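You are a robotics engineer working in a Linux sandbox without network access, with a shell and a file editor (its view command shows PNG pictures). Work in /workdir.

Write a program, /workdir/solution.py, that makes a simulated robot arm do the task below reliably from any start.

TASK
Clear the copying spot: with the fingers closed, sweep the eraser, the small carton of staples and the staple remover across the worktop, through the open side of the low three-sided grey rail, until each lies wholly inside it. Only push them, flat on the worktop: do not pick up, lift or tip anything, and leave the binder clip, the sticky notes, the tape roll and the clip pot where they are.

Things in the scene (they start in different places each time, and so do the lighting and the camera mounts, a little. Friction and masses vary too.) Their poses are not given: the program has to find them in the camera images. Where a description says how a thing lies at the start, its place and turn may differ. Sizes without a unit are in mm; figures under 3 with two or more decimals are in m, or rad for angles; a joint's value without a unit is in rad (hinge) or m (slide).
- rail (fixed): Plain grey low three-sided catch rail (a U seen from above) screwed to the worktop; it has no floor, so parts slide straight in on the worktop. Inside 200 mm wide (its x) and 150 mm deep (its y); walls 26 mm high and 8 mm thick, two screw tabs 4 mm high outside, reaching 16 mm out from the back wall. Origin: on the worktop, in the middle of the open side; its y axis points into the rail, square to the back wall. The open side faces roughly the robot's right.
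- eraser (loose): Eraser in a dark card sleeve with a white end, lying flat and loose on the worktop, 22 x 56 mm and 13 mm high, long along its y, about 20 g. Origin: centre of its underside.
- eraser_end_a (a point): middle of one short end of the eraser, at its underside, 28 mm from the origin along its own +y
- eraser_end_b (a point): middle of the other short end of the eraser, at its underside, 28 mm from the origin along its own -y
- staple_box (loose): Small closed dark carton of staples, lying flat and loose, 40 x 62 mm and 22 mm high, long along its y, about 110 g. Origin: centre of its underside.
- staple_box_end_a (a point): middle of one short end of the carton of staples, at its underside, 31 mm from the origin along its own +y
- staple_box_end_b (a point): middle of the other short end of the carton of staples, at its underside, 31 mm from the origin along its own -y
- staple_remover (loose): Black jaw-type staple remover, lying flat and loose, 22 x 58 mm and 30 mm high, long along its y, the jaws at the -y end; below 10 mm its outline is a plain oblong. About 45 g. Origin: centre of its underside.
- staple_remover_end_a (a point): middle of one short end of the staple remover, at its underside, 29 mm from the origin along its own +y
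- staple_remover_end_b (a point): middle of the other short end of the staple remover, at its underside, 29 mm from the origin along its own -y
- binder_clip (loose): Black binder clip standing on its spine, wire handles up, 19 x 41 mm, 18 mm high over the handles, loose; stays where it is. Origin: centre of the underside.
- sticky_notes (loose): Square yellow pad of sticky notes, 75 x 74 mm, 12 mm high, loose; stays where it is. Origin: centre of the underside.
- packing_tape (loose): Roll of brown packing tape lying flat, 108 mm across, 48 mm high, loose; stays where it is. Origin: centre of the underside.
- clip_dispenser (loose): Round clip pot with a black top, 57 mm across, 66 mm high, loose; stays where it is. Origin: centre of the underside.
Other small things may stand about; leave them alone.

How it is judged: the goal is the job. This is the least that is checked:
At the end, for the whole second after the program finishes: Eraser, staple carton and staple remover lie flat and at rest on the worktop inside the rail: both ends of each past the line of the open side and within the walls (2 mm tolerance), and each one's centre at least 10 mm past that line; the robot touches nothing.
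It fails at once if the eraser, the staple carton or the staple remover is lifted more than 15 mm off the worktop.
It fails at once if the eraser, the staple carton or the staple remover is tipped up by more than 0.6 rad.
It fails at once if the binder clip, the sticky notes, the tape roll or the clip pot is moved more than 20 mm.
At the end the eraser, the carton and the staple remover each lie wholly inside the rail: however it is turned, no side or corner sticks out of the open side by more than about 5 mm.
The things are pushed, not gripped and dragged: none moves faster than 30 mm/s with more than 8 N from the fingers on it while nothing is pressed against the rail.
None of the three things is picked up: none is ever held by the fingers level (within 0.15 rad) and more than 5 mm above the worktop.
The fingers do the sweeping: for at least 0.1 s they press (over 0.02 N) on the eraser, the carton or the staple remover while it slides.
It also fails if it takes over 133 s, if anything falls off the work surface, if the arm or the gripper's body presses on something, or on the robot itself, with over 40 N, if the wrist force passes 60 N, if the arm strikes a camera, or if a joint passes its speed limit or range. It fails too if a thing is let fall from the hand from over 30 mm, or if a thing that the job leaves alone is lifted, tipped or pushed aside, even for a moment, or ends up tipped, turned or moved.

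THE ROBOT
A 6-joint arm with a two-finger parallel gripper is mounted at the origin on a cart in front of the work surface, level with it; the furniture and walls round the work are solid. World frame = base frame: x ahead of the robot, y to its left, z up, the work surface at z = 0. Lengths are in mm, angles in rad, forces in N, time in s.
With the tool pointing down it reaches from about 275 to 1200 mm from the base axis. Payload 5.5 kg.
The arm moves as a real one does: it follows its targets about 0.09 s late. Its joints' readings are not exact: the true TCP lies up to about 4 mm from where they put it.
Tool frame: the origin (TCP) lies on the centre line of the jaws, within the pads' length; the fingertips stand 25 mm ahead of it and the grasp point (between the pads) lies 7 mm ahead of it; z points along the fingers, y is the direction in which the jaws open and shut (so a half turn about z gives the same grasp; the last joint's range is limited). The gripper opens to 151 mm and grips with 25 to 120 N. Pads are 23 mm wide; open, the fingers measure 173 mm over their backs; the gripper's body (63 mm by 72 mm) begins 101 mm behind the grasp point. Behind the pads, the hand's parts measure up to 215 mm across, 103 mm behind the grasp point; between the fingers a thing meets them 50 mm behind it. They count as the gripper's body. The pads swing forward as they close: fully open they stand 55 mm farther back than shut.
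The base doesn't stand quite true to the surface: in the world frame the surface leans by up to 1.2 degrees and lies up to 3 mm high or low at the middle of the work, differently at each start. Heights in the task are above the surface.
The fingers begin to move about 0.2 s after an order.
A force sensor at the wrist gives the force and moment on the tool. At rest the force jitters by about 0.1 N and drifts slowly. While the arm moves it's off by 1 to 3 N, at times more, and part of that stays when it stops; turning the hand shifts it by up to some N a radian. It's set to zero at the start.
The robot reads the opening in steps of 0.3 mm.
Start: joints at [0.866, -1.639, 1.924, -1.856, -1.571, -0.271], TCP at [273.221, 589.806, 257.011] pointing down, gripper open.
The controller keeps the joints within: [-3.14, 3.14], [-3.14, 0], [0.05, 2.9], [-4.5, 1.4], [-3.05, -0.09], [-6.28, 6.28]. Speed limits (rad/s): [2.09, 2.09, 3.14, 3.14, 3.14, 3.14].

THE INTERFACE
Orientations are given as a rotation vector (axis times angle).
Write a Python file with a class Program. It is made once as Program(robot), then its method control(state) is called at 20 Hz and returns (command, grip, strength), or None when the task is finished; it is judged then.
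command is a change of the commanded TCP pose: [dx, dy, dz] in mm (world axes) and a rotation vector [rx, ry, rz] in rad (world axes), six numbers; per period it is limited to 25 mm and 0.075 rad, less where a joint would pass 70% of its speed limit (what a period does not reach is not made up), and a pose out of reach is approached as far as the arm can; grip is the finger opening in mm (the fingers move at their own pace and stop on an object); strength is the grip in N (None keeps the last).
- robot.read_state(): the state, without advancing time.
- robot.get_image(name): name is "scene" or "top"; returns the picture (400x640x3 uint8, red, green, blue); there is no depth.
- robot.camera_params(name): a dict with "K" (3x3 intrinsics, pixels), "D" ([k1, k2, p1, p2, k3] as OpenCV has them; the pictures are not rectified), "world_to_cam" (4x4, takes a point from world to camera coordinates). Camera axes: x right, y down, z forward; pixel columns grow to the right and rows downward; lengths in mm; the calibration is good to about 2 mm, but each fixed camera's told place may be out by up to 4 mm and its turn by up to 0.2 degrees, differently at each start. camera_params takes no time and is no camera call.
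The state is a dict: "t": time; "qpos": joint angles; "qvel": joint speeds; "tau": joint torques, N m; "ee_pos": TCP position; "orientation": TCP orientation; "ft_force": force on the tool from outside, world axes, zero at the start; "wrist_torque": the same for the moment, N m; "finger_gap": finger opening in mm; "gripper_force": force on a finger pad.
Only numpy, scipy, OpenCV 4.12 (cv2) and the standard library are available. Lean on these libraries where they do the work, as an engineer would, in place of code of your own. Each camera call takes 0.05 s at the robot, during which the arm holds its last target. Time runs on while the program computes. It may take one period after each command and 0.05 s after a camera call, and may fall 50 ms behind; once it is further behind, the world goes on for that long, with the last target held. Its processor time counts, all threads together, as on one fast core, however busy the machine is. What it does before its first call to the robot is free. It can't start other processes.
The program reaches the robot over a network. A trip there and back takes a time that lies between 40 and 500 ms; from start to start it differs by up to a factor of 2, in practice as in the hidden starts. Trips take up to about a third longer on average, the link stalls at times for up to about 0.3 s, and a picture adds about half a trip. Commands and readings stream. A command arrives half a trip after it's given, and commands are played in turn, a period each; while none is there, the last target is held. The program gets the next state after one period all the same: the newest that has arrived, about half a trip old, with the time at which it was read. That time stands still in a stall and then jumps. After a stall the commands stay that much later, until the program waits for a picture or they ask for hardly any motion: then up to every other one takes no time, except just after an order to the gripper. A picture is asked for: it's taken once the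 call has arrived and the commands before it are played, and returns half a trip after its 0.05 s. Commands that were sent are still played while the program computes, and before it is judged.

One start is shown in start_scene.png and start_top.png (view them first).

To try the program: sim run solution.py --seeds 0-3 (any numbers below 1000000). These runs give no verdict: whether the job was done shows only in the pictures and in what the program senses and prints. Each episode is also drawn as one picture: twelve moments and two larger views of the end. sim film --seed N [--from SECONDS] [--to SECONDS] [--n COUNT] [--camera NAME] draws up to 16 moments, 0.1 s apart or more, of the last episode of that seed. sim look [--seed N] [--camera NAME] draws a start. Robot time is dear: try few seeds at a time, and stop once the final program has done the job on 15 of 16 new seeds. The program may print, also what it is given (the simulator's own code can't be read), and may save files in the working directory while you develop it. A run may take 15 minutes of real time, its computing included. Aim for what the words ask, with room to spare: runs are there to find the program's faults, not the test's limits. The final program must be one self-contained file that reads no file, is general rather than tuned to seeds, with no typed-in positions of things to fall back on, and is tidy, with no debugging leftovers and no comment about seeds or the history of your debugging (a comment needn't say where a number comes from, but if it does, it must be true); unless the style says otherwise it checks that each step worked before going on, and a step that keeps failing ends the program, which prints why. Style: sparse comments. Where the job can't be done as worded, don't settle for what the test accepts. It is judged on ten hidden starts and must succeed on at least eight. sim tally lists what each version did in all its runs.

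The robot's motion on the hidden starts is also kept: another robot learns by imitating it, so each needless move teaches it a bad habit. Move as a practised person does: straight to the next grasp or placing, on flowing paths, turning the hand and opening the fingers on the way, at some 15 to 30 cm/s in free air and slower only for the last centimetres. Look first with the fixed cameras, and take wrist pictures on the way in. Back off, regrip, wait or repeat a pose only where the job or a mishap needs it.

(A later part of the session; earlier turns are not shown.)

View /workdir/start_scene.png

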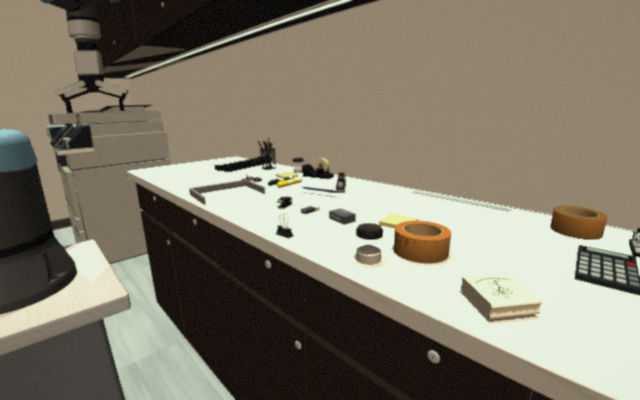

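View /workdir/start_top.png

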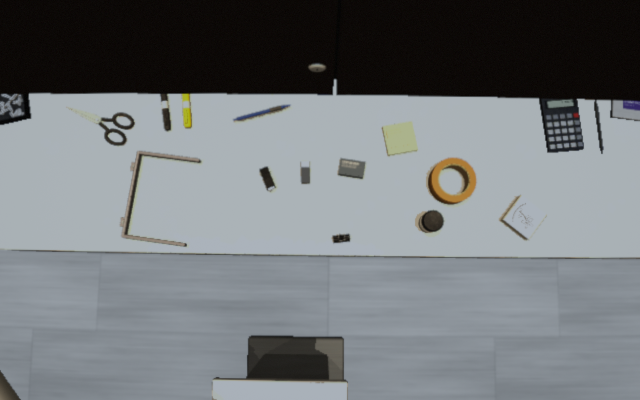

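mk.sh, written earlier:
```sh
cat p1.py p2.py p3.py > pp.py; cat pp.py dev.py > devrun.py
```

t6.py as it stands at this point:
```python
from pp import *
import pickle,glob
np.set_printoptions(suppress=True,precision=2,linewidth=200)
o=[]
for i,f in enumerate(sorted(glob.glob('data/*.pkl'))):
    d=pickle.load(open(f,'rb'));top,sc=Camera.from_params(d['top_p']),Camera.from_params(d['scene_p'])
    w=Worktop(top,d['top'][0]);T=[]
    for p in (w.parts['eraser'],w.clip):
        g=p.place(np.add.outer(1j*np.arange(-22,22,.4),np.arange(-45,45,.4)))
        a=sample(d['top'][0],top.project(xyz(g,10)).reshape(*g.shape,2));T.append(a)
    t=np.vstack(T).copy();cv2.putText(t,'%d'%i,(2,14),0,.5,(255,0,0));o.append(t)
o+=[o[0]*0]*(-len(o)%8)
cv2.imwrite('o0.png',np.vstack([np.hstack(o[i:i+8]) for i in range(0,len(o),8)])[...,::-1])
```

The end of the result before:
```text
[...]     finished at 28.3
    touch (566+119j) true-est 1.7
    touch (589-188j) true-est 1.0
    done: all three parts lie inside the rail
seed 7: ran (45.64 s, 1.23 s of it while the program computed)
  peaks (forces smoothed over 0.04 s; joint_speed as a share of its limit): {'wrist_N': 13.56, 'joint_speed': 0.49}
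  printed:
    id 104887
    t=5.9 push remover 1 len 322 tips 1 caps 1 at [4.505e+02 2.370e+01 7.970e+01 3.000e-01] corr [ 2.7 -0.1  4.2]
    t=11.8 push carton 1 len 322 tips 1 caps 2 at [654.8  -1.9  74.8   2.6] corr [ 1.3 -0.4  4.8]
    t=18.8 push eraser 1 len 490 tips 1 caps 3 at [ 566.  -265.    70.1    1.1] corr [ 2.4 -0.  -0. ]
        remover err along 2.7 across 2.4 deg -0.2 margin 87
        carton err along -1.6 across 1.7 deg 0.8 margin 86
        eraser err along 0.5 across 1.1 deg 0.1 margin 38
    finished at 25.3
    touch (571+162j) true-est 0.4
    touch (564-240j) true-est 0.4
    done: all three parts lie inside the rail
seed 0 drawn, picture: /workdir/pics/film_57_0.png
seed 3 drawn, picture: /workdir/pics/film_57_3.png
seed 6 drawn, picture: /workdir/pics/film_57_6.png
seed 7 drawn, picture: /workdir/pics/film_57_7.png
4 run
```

```bash
cd /workdir; cat solution.py | head -420
```

```text
"""Sweep the eraser, the staple carton and the staple remover into the rail with closed fingers.

The top camera gives a map of the worktop. Each part is driven along a planned curve with one
side flat against the fingers. The worktop's height and the cameras' mounting errors come from
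matching the things on the worktop, the fingertips and the wrist cap between cameras and arm.

Points in the plane are complex numbers, x + iy, in mm.
"""
from dataclasses import dataclass, replace

import cv2
import numpy as np
from scipy.interpolate import BSpline
from scipy.ndimage import gaussian_filter1d
from scipy.optimize import least_squares
from scipy.spatial.transform import Rotation

cv2.setNumThreads(1)

PERIOD = 0.05
TIP_AHEAD = 25.0
FINGER_HALF = 11.5
CAP_RINGS = ((35.4, 427.0), (45.5, 408.3))  # the wrist's blue cap: radius, height above the TCP
TIP_SEEN_HIGH = 2.6  # the pictures put the fingertips this much higher than a touch does

SIZES = {"remover": (58, 22, 30), "carton": (62, 40, 22), "eraser": (56, 22, 13),
         "clip": (41, 19, 18), "pot": (57, 57, 66), "notes": (75, 74, 12)}
PARTS = ("remover", "carton", "eraser")
DARK_LENGTH = {"remover": 54, "carton": 62, "eraser": 38}
RAIL_HALF, RAIL_DEPTH, RAIL_WALL, RAIL_HEIGHT = 100, 150, 8, 26
TAPE_RADIUS, TAPE_HEIGHT = 54, 48
POT_LID_WIDTH, POT_LID_DEPTH = 53, 16

# The map has 1 mm cells, with rows along x and columns along y.
MAP_ORIGIN, MAP_SHAPE, MAP_HEIGHT = 300 - 650j, (620, 1300), 13.0


class Failure(Exception):
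    pass


def xyz(points, z):
    points = np.asarray(points)
    return np.stack(np.broadcast_arrays(points.real, points.imag, z), -1).astype(float)


def to_cells(points):
    points = np.asarray(points) - MAP_ORIGIN
    return np.stack([points.imag, points.real], -1)


def from_cells(cells):
    cells = np.asarray(cells, float)
    return MAP_ORIGIN + cells[..., 1] + 1j * cells[..., 0]


def oblong(length, width):
    return np.array([1, -1, -1, 1]) * length / 2 + 1j * np.array([1, 1, -1, -1]) * width / 2


def circle(centre, radius):
    return centre + radius * np.exp(2j * np.pi * np.arange(32) / 32)


def prism(outline, bottom, top):
    return np.vstack([xyz(outline, bottom), xyz(outline, top)])


def paint(image, outline, value):
    cv2.fillPoly(image, [np.rint(to_cells(outline)).astype(np.int32)], value)


def sample(image, uv):
    uv = np.asarray(uv, np.float32)
    flat = uv.reshape(-1, uv.shape[-2], 2)
    values = cv2.remap(image, flat, None, cv2.INTER_LINEAR, borderMode=cv2.BORDER_REPLICATE)
    return values.reshape(uv.shape[:-1] + image.shape[2:])


def blobs(mask, smallest):
    found = cv2.findContours(mask.astype(np.uint8), cv2.RETR_LIST, cv2.CHAIN_APPROX_SIMPLE)[0]
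    return [c for c in found if -cv2.contourArea(c, oriented=True) > smallest]


def bounding_oblong(contour):
    corners = from_cells(cv2.boxPoints(cv2.minAreaRect(contour)))
    short, long = sorted([corners[1] - corners[0], corners[2] - corners[1]], key=abs)
    return corners.mean(), np.angle(long), abs(long), abs(short)


@dataclass(frozen=True)
class Thing:
    name: str
    centre: complex
    angle: float

    def place(self, local):
        return self.centre + np.exp(1j * self.angle) * np.asarray(local)

    def local(self, points):
        return (points - self.centre) * np.exp(-1j * self.angle)

    def outline(self, margin=0.0):
        length, width, _ = SIZES[self.name]
        return self.place(oblong(length + 2 * margin, width + 2 * margin))


class Rail(Thing):
    """The local real axis points from the middle of the open side into the rail."""

    def walls(self, margin=0.0):
        middle = RAIL_HALF + RAIL_WALL / 2
        side = oblong(RAIL_DEPTH + RAIL_WALL + 2 * margin, RAIL_WALL + 2 * margin)
        side += (RAIL_DEPTH + RAIL_WALL) / 2
        back = oblong(RAIL_WALL + 2 * margin, middle) + RAIL_DEPTH + RAIL_WALL / 2
        return [self.place(w) for s in (1j, -1j) for w in (side + s * middle, back + s * middle / 2)]

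    def holds(self, part):
        corners = self.local(part.outline())
        return (corners.real.min() > 5 and corners.real.max() < RAIL_DEPTH + RAIL_WALL
                and np.abs(corners.imag).max() < RAIL_HALF + RAIL_WALL)


@dataclass(frozen=True)
class Camera:
    K: np.ndarray
    D: np.ndarray
    R: np.ndarray
    eye: np.ndarray

    @classmethod
    def from_params(cls, params):
        T = np.asarray(params["world_to_cam"], float)
        return cls(np.asarray(params["K"], float), np.asarray(params["D"], float),
                   T[:3, :3], -T[:3, :3].T @ T[:3, 3])

    def corrected(self, error):
        return replace(self, eye=self.eye + error[:3], R=self.R @ cv2.Rodrigues(error[3:])[0])

    def project(self, points):
        local = (np.reshape(points, (-1, 3)) - self.eye) @ self.R.T
        return cv2.projectPoints(local, np.zeros(3), np.zeros(3), self.K, self.D)[0][:, 0]

    def slide(self, points, z_from, z_to):
        """Move points along their lines of sight to another height."""
        foot = complex(*self.eye[:2])
        return foot + (points - foot) * (self.eye[2] - z_to) / (self.eye[2] - z_from)

    def rectify(self, image, z=MAP_HEIGHT, origin=MAP_ORIGIN, shape=MAP_SHAPE):
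        plane = self.R @ np.column_stack([(0, 1, 0), (1, 0, 0), xyz(origin, z) - self.eye])
        grid = cv2.initUndistortRectifyMap(self.K, self.D, np.linalg.inv(plane), np.eye(3),
                                           shape[::-1], cv2.CV_32FC1)
        return cv2.remap(image.astype(np.float32), *grid, cv2.INTER_LINEAR)


def silhouette(camera, solids):
    """Points, about a pixel apart, and outward normals on the outlines of convex solids."""
    points, normals = [], []
    for solid in solids:
        hull = cv2.convexHull(camera.project(solid).astype(np.float32))[:, 0]
        for a, b in zip(hull, np.roll(hull, -1, 0)):
            length = np.linalg.norm(b - a)
            count = int(round(length))
            if count:
                points.append(a + np.outer((np.arange(count) + 0.5) / count, b - a))
                normals.append(np.tile((b - a)[::-1] * (1, -1) / length, (count, 1)))
    return np.vstack(points), np.vstack(normals)


def match_outline(feature, points, normals, reach, step=0.2):
    """The pixel shift at which the feature drops most across the outline, and that drop."""
    steps = np.arange(-reach, reach + step / 2, step)
    shifts = np.stack(np.meshgrid(steps, steps), -1).reshape(-1, 1, 2).astype(np.float32)
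    inner, outer = np.float32(points - 0.7 * normals), np.float32(points + 0.7 * normals)
    drop = (sample(feature, inner + shifts) - sample(feature, outer + shifts)).mean(1)
    return shifts[drop.argmax(), 0], drop.max()


def darkness(grey):
    """Saturates on dark things and responds only weakly to shadows."""
    return np.clip(-np.log(np.clip(grey, 0.35, 1.0)), 0, 1).astype(np.float32)


def warmth(tone):
    """High on yellow and orange, zero on the worktop and in shadows."""
    return np.clip(1 - tone[..., 2] / (tone[..., 1] + 1e-3), 0, 1).astype(np.float32)


def lit_colour(image, uv):
    """The worktop's colour outside shadows, from samples most of which fall on it."""
    colours = sample(image, uv[None])[0].astype(np.float32)
    brightness = colours.sum(1)
    return np.median(colours[brightness >= 0.9 * np.percentile(brightness, 85)], 0)


class Worktop:
    """What the top camera shows of the worktop, in the frame of its told calibration."""

    def __init__(self, camera, image):
        self.camera = camera
        view = camera.rectify(image)
        self.rail = self.find_rail(view.mean(2))
        self.samples = xyz(self.rail.place(np.add.outer(np.arange(-400, 140, 10), 10j * np.arange(-8, 9))).ravel(), 0)
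        self.refine_rail(image)
        tone = self.tone(image)
        self.front, self.back = self.find_edges(tone.mean(2))
        self.on_top = np.zeros(MAP_SHAPE, np.uint8)
        self.on_top[int(self.front - MAP_ORIGIN.real) + 3:int(self.back - MAP_ORIGIN.real) - 3] = 1
        for wall in self.rail.walls(3):
            paint(self.on_top, wall, 0)
        found = self.find_things(tone, PARTS + ("clip", "pot"))
        self.parts = {name: found[name] for name in PARTS if name in found}
        self.notes = self.tape = None
        self.tall = [found["clip"].outline(2)] if "clip" in found else []
        if "pot" in found:
            self.tall.append(circle(found["pot"].centre, SIZES["pot"][0] / 2 + 1))
        self.find_obstacles(tone, found.values())
        for outline in self.tall:
            paint(self.on_top, outline, 0)

    def tone(self, image):
        """The map in colours relative to the worktop's."""
        return self.camera.rectify(image / lit_colour(image, self.camera.project(self.samples)))

    def find_rail(self, grey):
        scale, half = 4, 38
        small = cv2.resize(grey, None, fx=1 / scale, fy=1 / scale, interpolation=cv2.INTER_AREA)
        closed = cv2.morphologyEx(small, cv2.MORPH_CLOSE, np.ones((11, 11)))
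        ridges = np.minimum(1 - small / (closed + 1), 0.4)
        best = (0.0, None)
        for angle in np.pi / 2 + np.arange(-0.6, 0.61, 0.05):
            middle = np.exp(1j * angle) * RAIL_DEPTH / 2
            template = np.zeros((2 * half * scale,) * 2, np.float32)
            for wall in Rail("rail", MAP_ORIGIN + half * scale * (1 + 1j) - middle, angle).walls(2):
                paint(template, wall, 1)
            template = cv2.resize(template, (2 * half,) * 2, interpolation=cv2.INTER_AREA)
            template -= cv2.blur(template, (9, 9))
            fit = cv2.filter2D(ridges, -1, template) / np.maximum(template, 0).sum()
            _, score, _, cell = cv2.minMaxLoc(fit)
            if score > best[0]:
                best = (score, Rail("rail", from_cells(scale * np.array(cell)) - middle, angle))
        if best[0] < 0.08:
            raise Failure("the rail is not in the top picture")
        return best[1]

    def refine_rail(self, image):
        feature = darkness((image / lit_colour(image, self.camera.project(self.samples))).mean(2))
        best = (0.0, self.rail)
        for turn in np.arange(-0.04, 0.041, 0.008):
            pivot = self.rail.place(RAIL_DEPTH * 0.7)
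            rail = Rail("rail", pivot + (self.rail.centre - pivot) * np.exp(1j * turn), self.rail.angle + turn)
            outline = silhouette(self.camera, [prism(w, 0, RAIL_HEIGHT) for w in rail.walls()])
            shift, score = match_outline(feature, *(a[::2] for a in outline), 3, 0.25)
            if score > best[0]:
                best = (score, rail, shift)
        _, rail, shift = best
        uv = self.camera.project(xyz(rail.centre + np.array([0, 1, 1j]), MAP_HEIGHT))
        self.rail = replace(rail, centre=rail.centre + complex(*np.linalg.solve((uv[1:] - uv[0]).T, shift)))

    def find_edges(self, grey):
        """The x of the worktop's front edge, and of the line behind which the wall cupboard hides it."""
        level = np.log(grey[:, ::8] + 0.05)
        rise = np.median(level[6:] - level[:-6], 1)
        middle = int(to_cells(self.rail.centre)[1])
        return MAP_ORIGIN.real + 3 + np.array([rise[:middle].argmax(), middle + rise[middle:].argmin()])

    def find_things(self, tone, names):
        """Dark oblongs, each taken at the grey level at which it best has its known size."""
        grey = np.where(self.on_top, tone.mean(2), 1).astype(np.float32)
        found = {}
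        for name in names:
            options = [self.judge(name, contour, tone) for level in np.arange(0.25, 0.8, 0.05)
                       for contour in blobs(grey < level, 400)]
            misfit, thing = min(options, key=lambda o: o[0], default=(np.inf, None))
            if misfit < 9:
                found[name] = thing
                paint(grey, thing.outline(1), 1)
        return found

    def judge(self, name, contour, tone):
        """How badly a dark blob fits the named thing, and the thing's pose if it is that."""
        centre, angle, length, width = bounding_oblong(contour)
        full, breadth, height = SIZES[name]
        dark = DARK_LENGTH.get(name, full)
        bottom, fill = 0, 1
        if name == "pot":  # only its round lid shows
            full = dark = breadth = POT_LID_WIDTH
            bottom, fill = height - POT_LID_DEPTH, np.pi / 4
        lean = 0.8 * (self.camera.slide(centre, height, bottom) - centre) * np.exp(-1j * angle)
        grown = 1 + bottom / self.camera.eye[2]
        misfit = np.hypot(length + 1 - grown * dark - abs(lean.real), width + 1 - grown * breadth - abs(lean.imag))
        if misfit > 12:
            return np.inf, None

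        def patch(along, across):
            return sample(tone, to_cells(centre + np.exp(1j * angle) * np.add.outer(along, 1j * np.array(across))))

        body = patch(np.arange(-13, 14, 2), [-5, -2, 0, 2, 5]).mean(2)
        misfit += 15 * abs(fill - cv2.contourArea(contour) / (length * width)) + 80 * max(0, np.median(body) - 0.56)
        # The dark body is not the whole thing: the eraser has a white end, the remover a notch with bright jaws.
        ends = [0, 0]
        if name == "eraser":
            spans = np.outer((1, -1), length / 2 + np.arange(5, 14, 2))
            ends = [(patch(span, [-6, -3, 0, 3, 6]).mean((0, 1)) / patch(span, [-15, -13, -11, 11, 13, 15]).mean((0, 1))
                     - 1) @ (0.2, 0.3, 0.5) for span in spans]
            misfit += 40 * body.std() + 1.5 * (max(ends) < 0.015)
        elif name == "remover":
            spans = np.outer((1, -1), length / 2 + np.arange(-2, 4))
            ends = [patch(span, [-4, -2, 0, 2, 4]).mean() - patch(span, [-10, -9, 9, 10]).mean() for span in spans]
        angle += np.pi * (ends[1] > ends[0])
        centre = self.camera.slide(centre, MAP_HEIGHT, (bottom + height) / 2) + np.exp(1j * angle) * (full - dark) / 2
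        return misfit, Thing(name, centre, angle)

    def look_again(self, image):
        return self.find_things(self.tone(image), PARTS)

    def confirm(self, image, part, tcp):
        """Whether the part lies at its place, or None if the picture cannot tell."""
        tone = self.tone(image)
        near = np.zeros_like(self.on_top)
        paint(near, part.outline(22), 1)
        seen = self.find_things(np.where(near[..., None], tone, 1), [part.name]).get(part.name)
        if seen and abs(seen.centre - part.centre) < 12:
            return True
        wrist = self.camera.slide(complex(*tcp[:2]), tcp[2] + CAP_RINGS[0][1], 0)
        clear_of_arm = part.centre.imag > wrist.imag + 120
        bare = sample(tone, to_cells(part.place(oblong(12, 8)))[None]).min() > 0.8
        return False if clear_of_arm and (seen or bare) else None

    def find_obstacles(self, tone, known):
        """The notes, the tape, and whatever else is coloured or dark."""
        free = self.on_top.copy()
        for outline in self.rail.walls(8) + [thing.outline(7) for thing in known if thing.name != "pot"]:
            paint(free, outline, 0)
        for mask in ((warmth(tone) > 0.14) & (tone[..., 0] > 0.25), tone.mean(2) < 0.52):
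            mask = cv2.morphologyEx(np.uint8(mask & (free > 0)), cv2.MORPH_OPEN, np.ones((3, 3)))
            for contour in blobs(mask, 80):
                centre, angle, length, width = bounding_oblong(contour)
                fill = cv2.contourArea(contour) / (length * width)
                hull = from_cells(cv2.convexHull(contour)[:, 0])
                if 68 < width and length < 85 and fill > 0.88:
                    self.notes = Thing("notes", self.camera.slide(centre, MAP_HEIGHT, SIZES["notes"][2] / 2), angle)
                elif 100 < width and length < 135 and 0.72 < fill < 0.85:
                    self.tape = self.camera.slide(centre, MAP_HEIGHT, TAPE_HEIGHT / 2)
                    self.tall.append(circle(self.tape, TAPE_RADIUS))
                else:
                    self.tall += [hull, self.camera.slide(hull, MAP_HEIGHT, 55)] if width > 40 else [hull]
                paint(free, hull, 0)


class Calibration:
    """Estimates both cameras' errors, the worktop's plane and the arm's offset together."""

    SPREAD = np.array(2 * ([2.0] * 3 + [0.0017] * 3) + [2.0, 0.012, 0.012] + [1.7] * 3)

    def __init__(self, top, scene, worktop, scene_image):
        self.top, self.scene = top, scene
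        self.middle = worktop.rail.place(-150)
        self.errors = np.zeros(len(self.SPREAD))
        self.landmarks, self.tips, self.caps = [], [], []
        self.white = lit_colour(scene_image, scene.project(worktop.samples))
        self.backdrop = scene_image / self.white
        self.match_landmarks(worktop)

    def locate(self, points, errors):
        """True positions of map points given with their heights above the worktop."""
        camera = self.top.corrected(errors[:6])
        rays = (points - self.top.eye) @ self.top.R.T @ camera.R
        normal = np.array([-errors[13], -errors[14], 1])
        level = errors[12] + normal @ xyz(self.middle, 0) + points[:, 2]
        return camera.eye + rays * ((level - normal @ camera.eye) / (rays @ normal))[:, None]

    def to_arm(self, points, height):
        """Where the arm has to read for it to be at these map points, above the worktop."""
        true = self.locate(xyz(np.atleast_1d(points), MAP_HEIGHT), self.errors)
        true[:, 2] += height - MAP_HEIGHT
        return true - self.errors[15:]

    def residuals(self, scaled):
        errors = scaled * self.SPREAD
        top, scene = self.top.corrected(errors[:6]), self.scene.corrected(errors[6:12])
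        points, seen, noises = map(np.array, zip(*self.landmarks))
        misses = [(scene.project(self.locate(points, errors)) - seen) / noises[:, None]]
        for camera, sightings, noise in ((scene, self.tips, 0.3), (top, self.caps, 0.6)):
            misses += [(camera.project(point + errors[15:]) - uv) / noise for point, uv in sightings]
        misses = np.vstack(misses).ravel()
        return np.r_[misses / (1 + (misses / 2) ** 2) ** 0.3, scaled]

    def solve(self):
        self.errors = least_squares(self.residuals, self.errors / self.SPREAD, ftol=1e-4).x * self.SPREAD

    def match_landmarks(self, worktop):
        dark, warm = darkness(self.backdrop.mean(2)), np.minimum(warmth(self.backdrop) * 3, 1)
        walls = [prism(wall, 0, RAIL_HEIGHT) for wall in worktop.rail.walls()]
        models = [(walls[:2], dark, 0.35), (walls[2:], dark, 0.45)]
        for name, noise in (("carton", 0.4), ("eraser", 0.7), ("remover", 1.2)):
            part, (length, width, height) = worktop.parts[name], SIZES[name]
            body = oblong(DARK_LENGTH[name], width) - (length - DARK_LENGTH[name]) / 2
            models.append(([prism(part.place(body), 0, height)], dark, noise))
        if worktop.notes:
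            models.append(([prism(worktop.notes.outline(), 0, SIZES["notes"][2])], warm, 0.4))
        if worktop.tape:
            models.append(([prism(circle(worktop.tape, TAPE_RADIUS), 0, TAPE_HEIGHT)], warm, 0.4))
        for reach, step in ((6, 0.5), (2, 0.125)):
            camera = self.scene.corrected(self.errors[6:12])
            self.landmarks = []
            for solids, feature, noise in models:
                outline = silhouette(camera, [self.locate(s, self.errors) for s in solids])
                shift, score = match_outline(feature, *outline, reach, step)
                if score > 0.15:
                    centre = np.vstack(solids).mean(0, keepdims=True)
                    self.landmarks.append((centre[0], camera.project(self.locate(centre, self.errors))[0] + shift, noise))
            if len(self.landmarks) < 4:
                raise Failure("too few things match between the two cameras to find the worktop's height")
            self.solve()

    def clutter(self, tip):
        """How much of the scene picture round a fingertip position is taken up by dark things."""
        u, v = np.rint(self.scene.corrected(self.errors[6:12]).project(tip)[0]).astype(int)
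        window = self.backdrop[max(v - 9, 0):v + 8, max(u - 10, 0):u + 11]
```

```bash
cd /workdir; python3 - <<'E'
def rep(s,a,b):
    assert a in s,a
    return s.replace(a,b)
s=open('solution.py').read()
s=rep(s,'''    def rectify(self, image, z=MAP_HEIGHT, origin=MAP_ORIGIN, shape=MAP_SHAPE):
        plane = self.R @ np.column_stack([(0, 1, 0), (1, 0, 0), xyz(origin, z) - self.eye])''','''    def rectify(self, image):
        plane = self.R @ np.column_stack([(0, 1, 0), (1, 0, 0), xyz(MAP_ORIGIN, MAP_HEIGHT) - self.eye])''')
s=rep(s,"shape[::-1], cv2.CV","MAP_SHAPE[::-1], cv2.CV")
s=rep(s,"""        view = camera.rectify(image)
        self.rail = self.find_rail(view.mean(2))
""","""        self.rail = self.find_rail(camera.rectify(image).mean(2))
""")
s=rep(s,"        best = (0.0, self.rail)\n","        best = (0.0, self.rail, np.zeros(2))\n")
s=rep(s,"        for mask in ((warmth(tone) > 0.14) & (tone[..., 0] > 0.25), tone.mean(2) < 0.52):","""        for coloured in (True, False):
            mask = (warmth(tone) > 0.14) & (tone[..., 0] > 0.25) if coloured else tone.mean(2) < 0.52""")
s=rep(s,"if 68 < width and","if coloured and not self.notes and 68 < width and")
s=rep(s,"elif 100 < width and","elif coloured and not self.tape and 100 < width and")
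s=rep(s,"""                else:
                    self.tall += [hull, self.camera.slide(hull, MAP_HEIGHT, 55)] if width > 40 else [hull]
""","""                else:
                    self.tall.append(hull)
                    if width > 40:  # it may be high, and then stands nearer the camera's foot than it seems
                        self.tall.append(self.camera.slide(hull, MAP_HEIGHT, 55))
""")
s=rep(s,"""    SPREAD = np.array(2 *""","""    # Shift and turn of each camera; height and two slopes of the worktop; shift of the arm.
    SPREAD = np.array(2 *""")
s=rep(s,'''class Calibration:
''','''TOP, SCENE, PLANE, ARM = slice(0, 6), slice(6, 12), slice(12, 15), slice(15, 18)


class Calibration:
''')
s=s.replace("errors[:6]","errors[TOP]").replace("errors[6:12]","errors[SCENE]").replace("errors[15:]","errors[ARM]")
s=rep(s,"""        normal = np.array([-errors[13], -errors[14], 1])
        level = errors[12] +""","""        height, slope_x, slope_y = errors[PLANE]
        normal = np.array([-slope_x, -slope_y, 1])
        level = height +""")
s=rep(s,"""                    self.landmarks.append((centre[0], camera.project(self.locate(centre, self.errors))[0] + shift, noise))
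""","""                    seen = camera.project(self.locate(centre, self.errors))[0] + shift
                    self.landmarks.append((centre[0], seen, noise))
""")
s=rep(s,"        misses = np.vstack(misses).ravel()\n","        misses = np.vstack(misses).ravel()\n        # Outliers among the sightings are played down; the priors are not.\n")
open('solution.py','w').write(s)
E
sh mk.sh; awk 'length>120{print FNR": "length}' solution.py; python3 -m pyflakes solution.py 2>&1 | head; cat > t9.py <<'E'
from pp import *
import pickle,glob
for i,f in enumerate(sorted(glob.glob('data/*.pkl'))):
    d=pickle.load(open(f,'rb'));top,sc=Camera.from_params(d['top_p']),Camera.from_params(d['scene_p'])
    w=Worktop(top,d['top'][0]);c=Calibration(top,sc,w,d['scene'][0]);plan=Planner(w).plan(w.parts)
    print(i,len(c.landmarks),sum(len(t)==32 for t in w.tall),''.join(s.name[0]+str(s.face) for s in plan),end=' | ')
E
OPENBLAS_NUM_THREADS=1 python3 t9.py; echo; sim run solution.py --seeds 200-207
```

```text
0 7 2 e3c0r3 | 1 7 2 e1c0c1r3 | 2 7 2 r1e1c1 | 3 7 2 c3r1e3 | 4 7 2 r1e3c2c3 | 5 7 2 c0r1e3 | 6 7 2 r3e3c0 | 7 7 2 c1e3r1 | 8 7 2 e2r2r1c3 | 9 7 2 e3r3c1 | 10 7 2 r1c1e1 | 11 7 2 c1e1r1 | 12 7 2 r2c0c1e1 | 13 7 2 r1e1c1 | 14 7 2 e1c0r1 | 15 7 2 c3e1r3 | 16 7 2 r1e3c3 | 17 7 2 r1c3e3 | 18 7 2 e3r3c1 | 19 7 2 e3r1c0 | 20 7 2 c1r1e2 | 21 7 2 r2e1c1 | 22 7 2 e1r1c0 | 23 7 2 c1r3e2 | 24 7 2 r2c3e1 | 25 7 2 r1e2c0 | 26 7 2 e3c3r2 | 27 7 2 r1e1c3c0 | 28 7 2 c1r1e3 | 29 7 4 c1e1r1 | 30 7 2 r2e3c0 | 31 7 2 e1c1r2 | 32 7 1 c1r1e3 | 33 7 2 c3e3r2 | 34 7 2 r3e1c3 | 35 7 2 c1e3r2r1 | 36 7 2 c3r3e3 | 37 7 2 e1c1r3 | 38 7 2 e1c3r1 | 39 7 2 e3c3r2r3 | 
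seed 200: ran (23.82 s, 0.89 s of it while the program computed)
  peaks (forces smoothed over 0.04 s; joint_speed as a share of its limit): {'wrist_N': 4.31, 'joint_speed': 0.42}
  printed:
    done: all three parts lie inside the rail
seed 201: ran (28.24 s, 1.06 s of it while the program computed)
  peaks (forces smoothed over 0.04 s; joint_speed as a share of its limit): {'wrist_N': 3.23, 'joint_speed': 0.53}
  printed:
    done: all three parts lie inside the rail
seed 202: ran (3.03 s, 0.59 s of it while the program computed)
  peaks (forces smoothed over 0.04 s; joint_speed as a share of its limit): {'wrist_N': 0.04, 'joint_speed': 0.0}
  printed:
    stopped: there is no clear way to push remover, carton, eraser into the rail
seed 203: ran (28.34 s, 1.22 s of it while the program computed)
  peaks (forces smoothed over 0.04 s; joint_speed as a share of its limit): {'wrist_N': 4.44, 'joint_speed': 0.35}
  printed:
    done: all three parts lie inside the rail
seed 204: ran (29.5 s, 1.37 s of it while the program computed)
  peaks (forces smoothed over 0.04 s; joint_speed as a share of its limit): {'wrist_N': 4.4, 'joint_speed': 0.44}
  printed:
    done: all three parts lie inside the rail
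seed 205: ran (25.4 s, 0.47 s of it while the program computed)
  peaks (forces smoothed over 0.04 s; joint_speed as a share of its limit): {'wrist_N': 4.06, 'joint_speed': 0.47}
  printed:
    done: all three parts lie inside the rail
seed 206: ran (27.62 s, 1.04 s of it while the program computed)
  peaks (forces smoothed over 0.04 s; joint_speed as a share of its limit): {'wrist_N': 4.27, 'joint_speed': 0.37}
  printed:
    done: all three parts lie inside the rail
seed 207: ran (27.7 s, 0.99 s of it while the program computed)
  peaks (forces smoothed over 0.04 s; joint_speed as a share of its limit): {'wrist_N': 3.35, 'joint_speed': 0.51}
  printed:
    done: all three parts lie inside the rail
seed 200 drawn, picture: /workdir/pics/film_65_200.png
seed 201 drawn, picture: /workdir/pics/film_65_201.png
seed 203 drawn, picture: /workdir/pics/film_65_203.png
seed 204 drawn, picture: /workdir/pics/film_65_204.png
seed 205 drawn, picture: /workdir/pics/film_65_205.png
seed 206 drawn, picture: /workdir/pics/film_65_206.png
seed 207 drawn, picture: /workdir/pics/film_65_207.png
8 run
```

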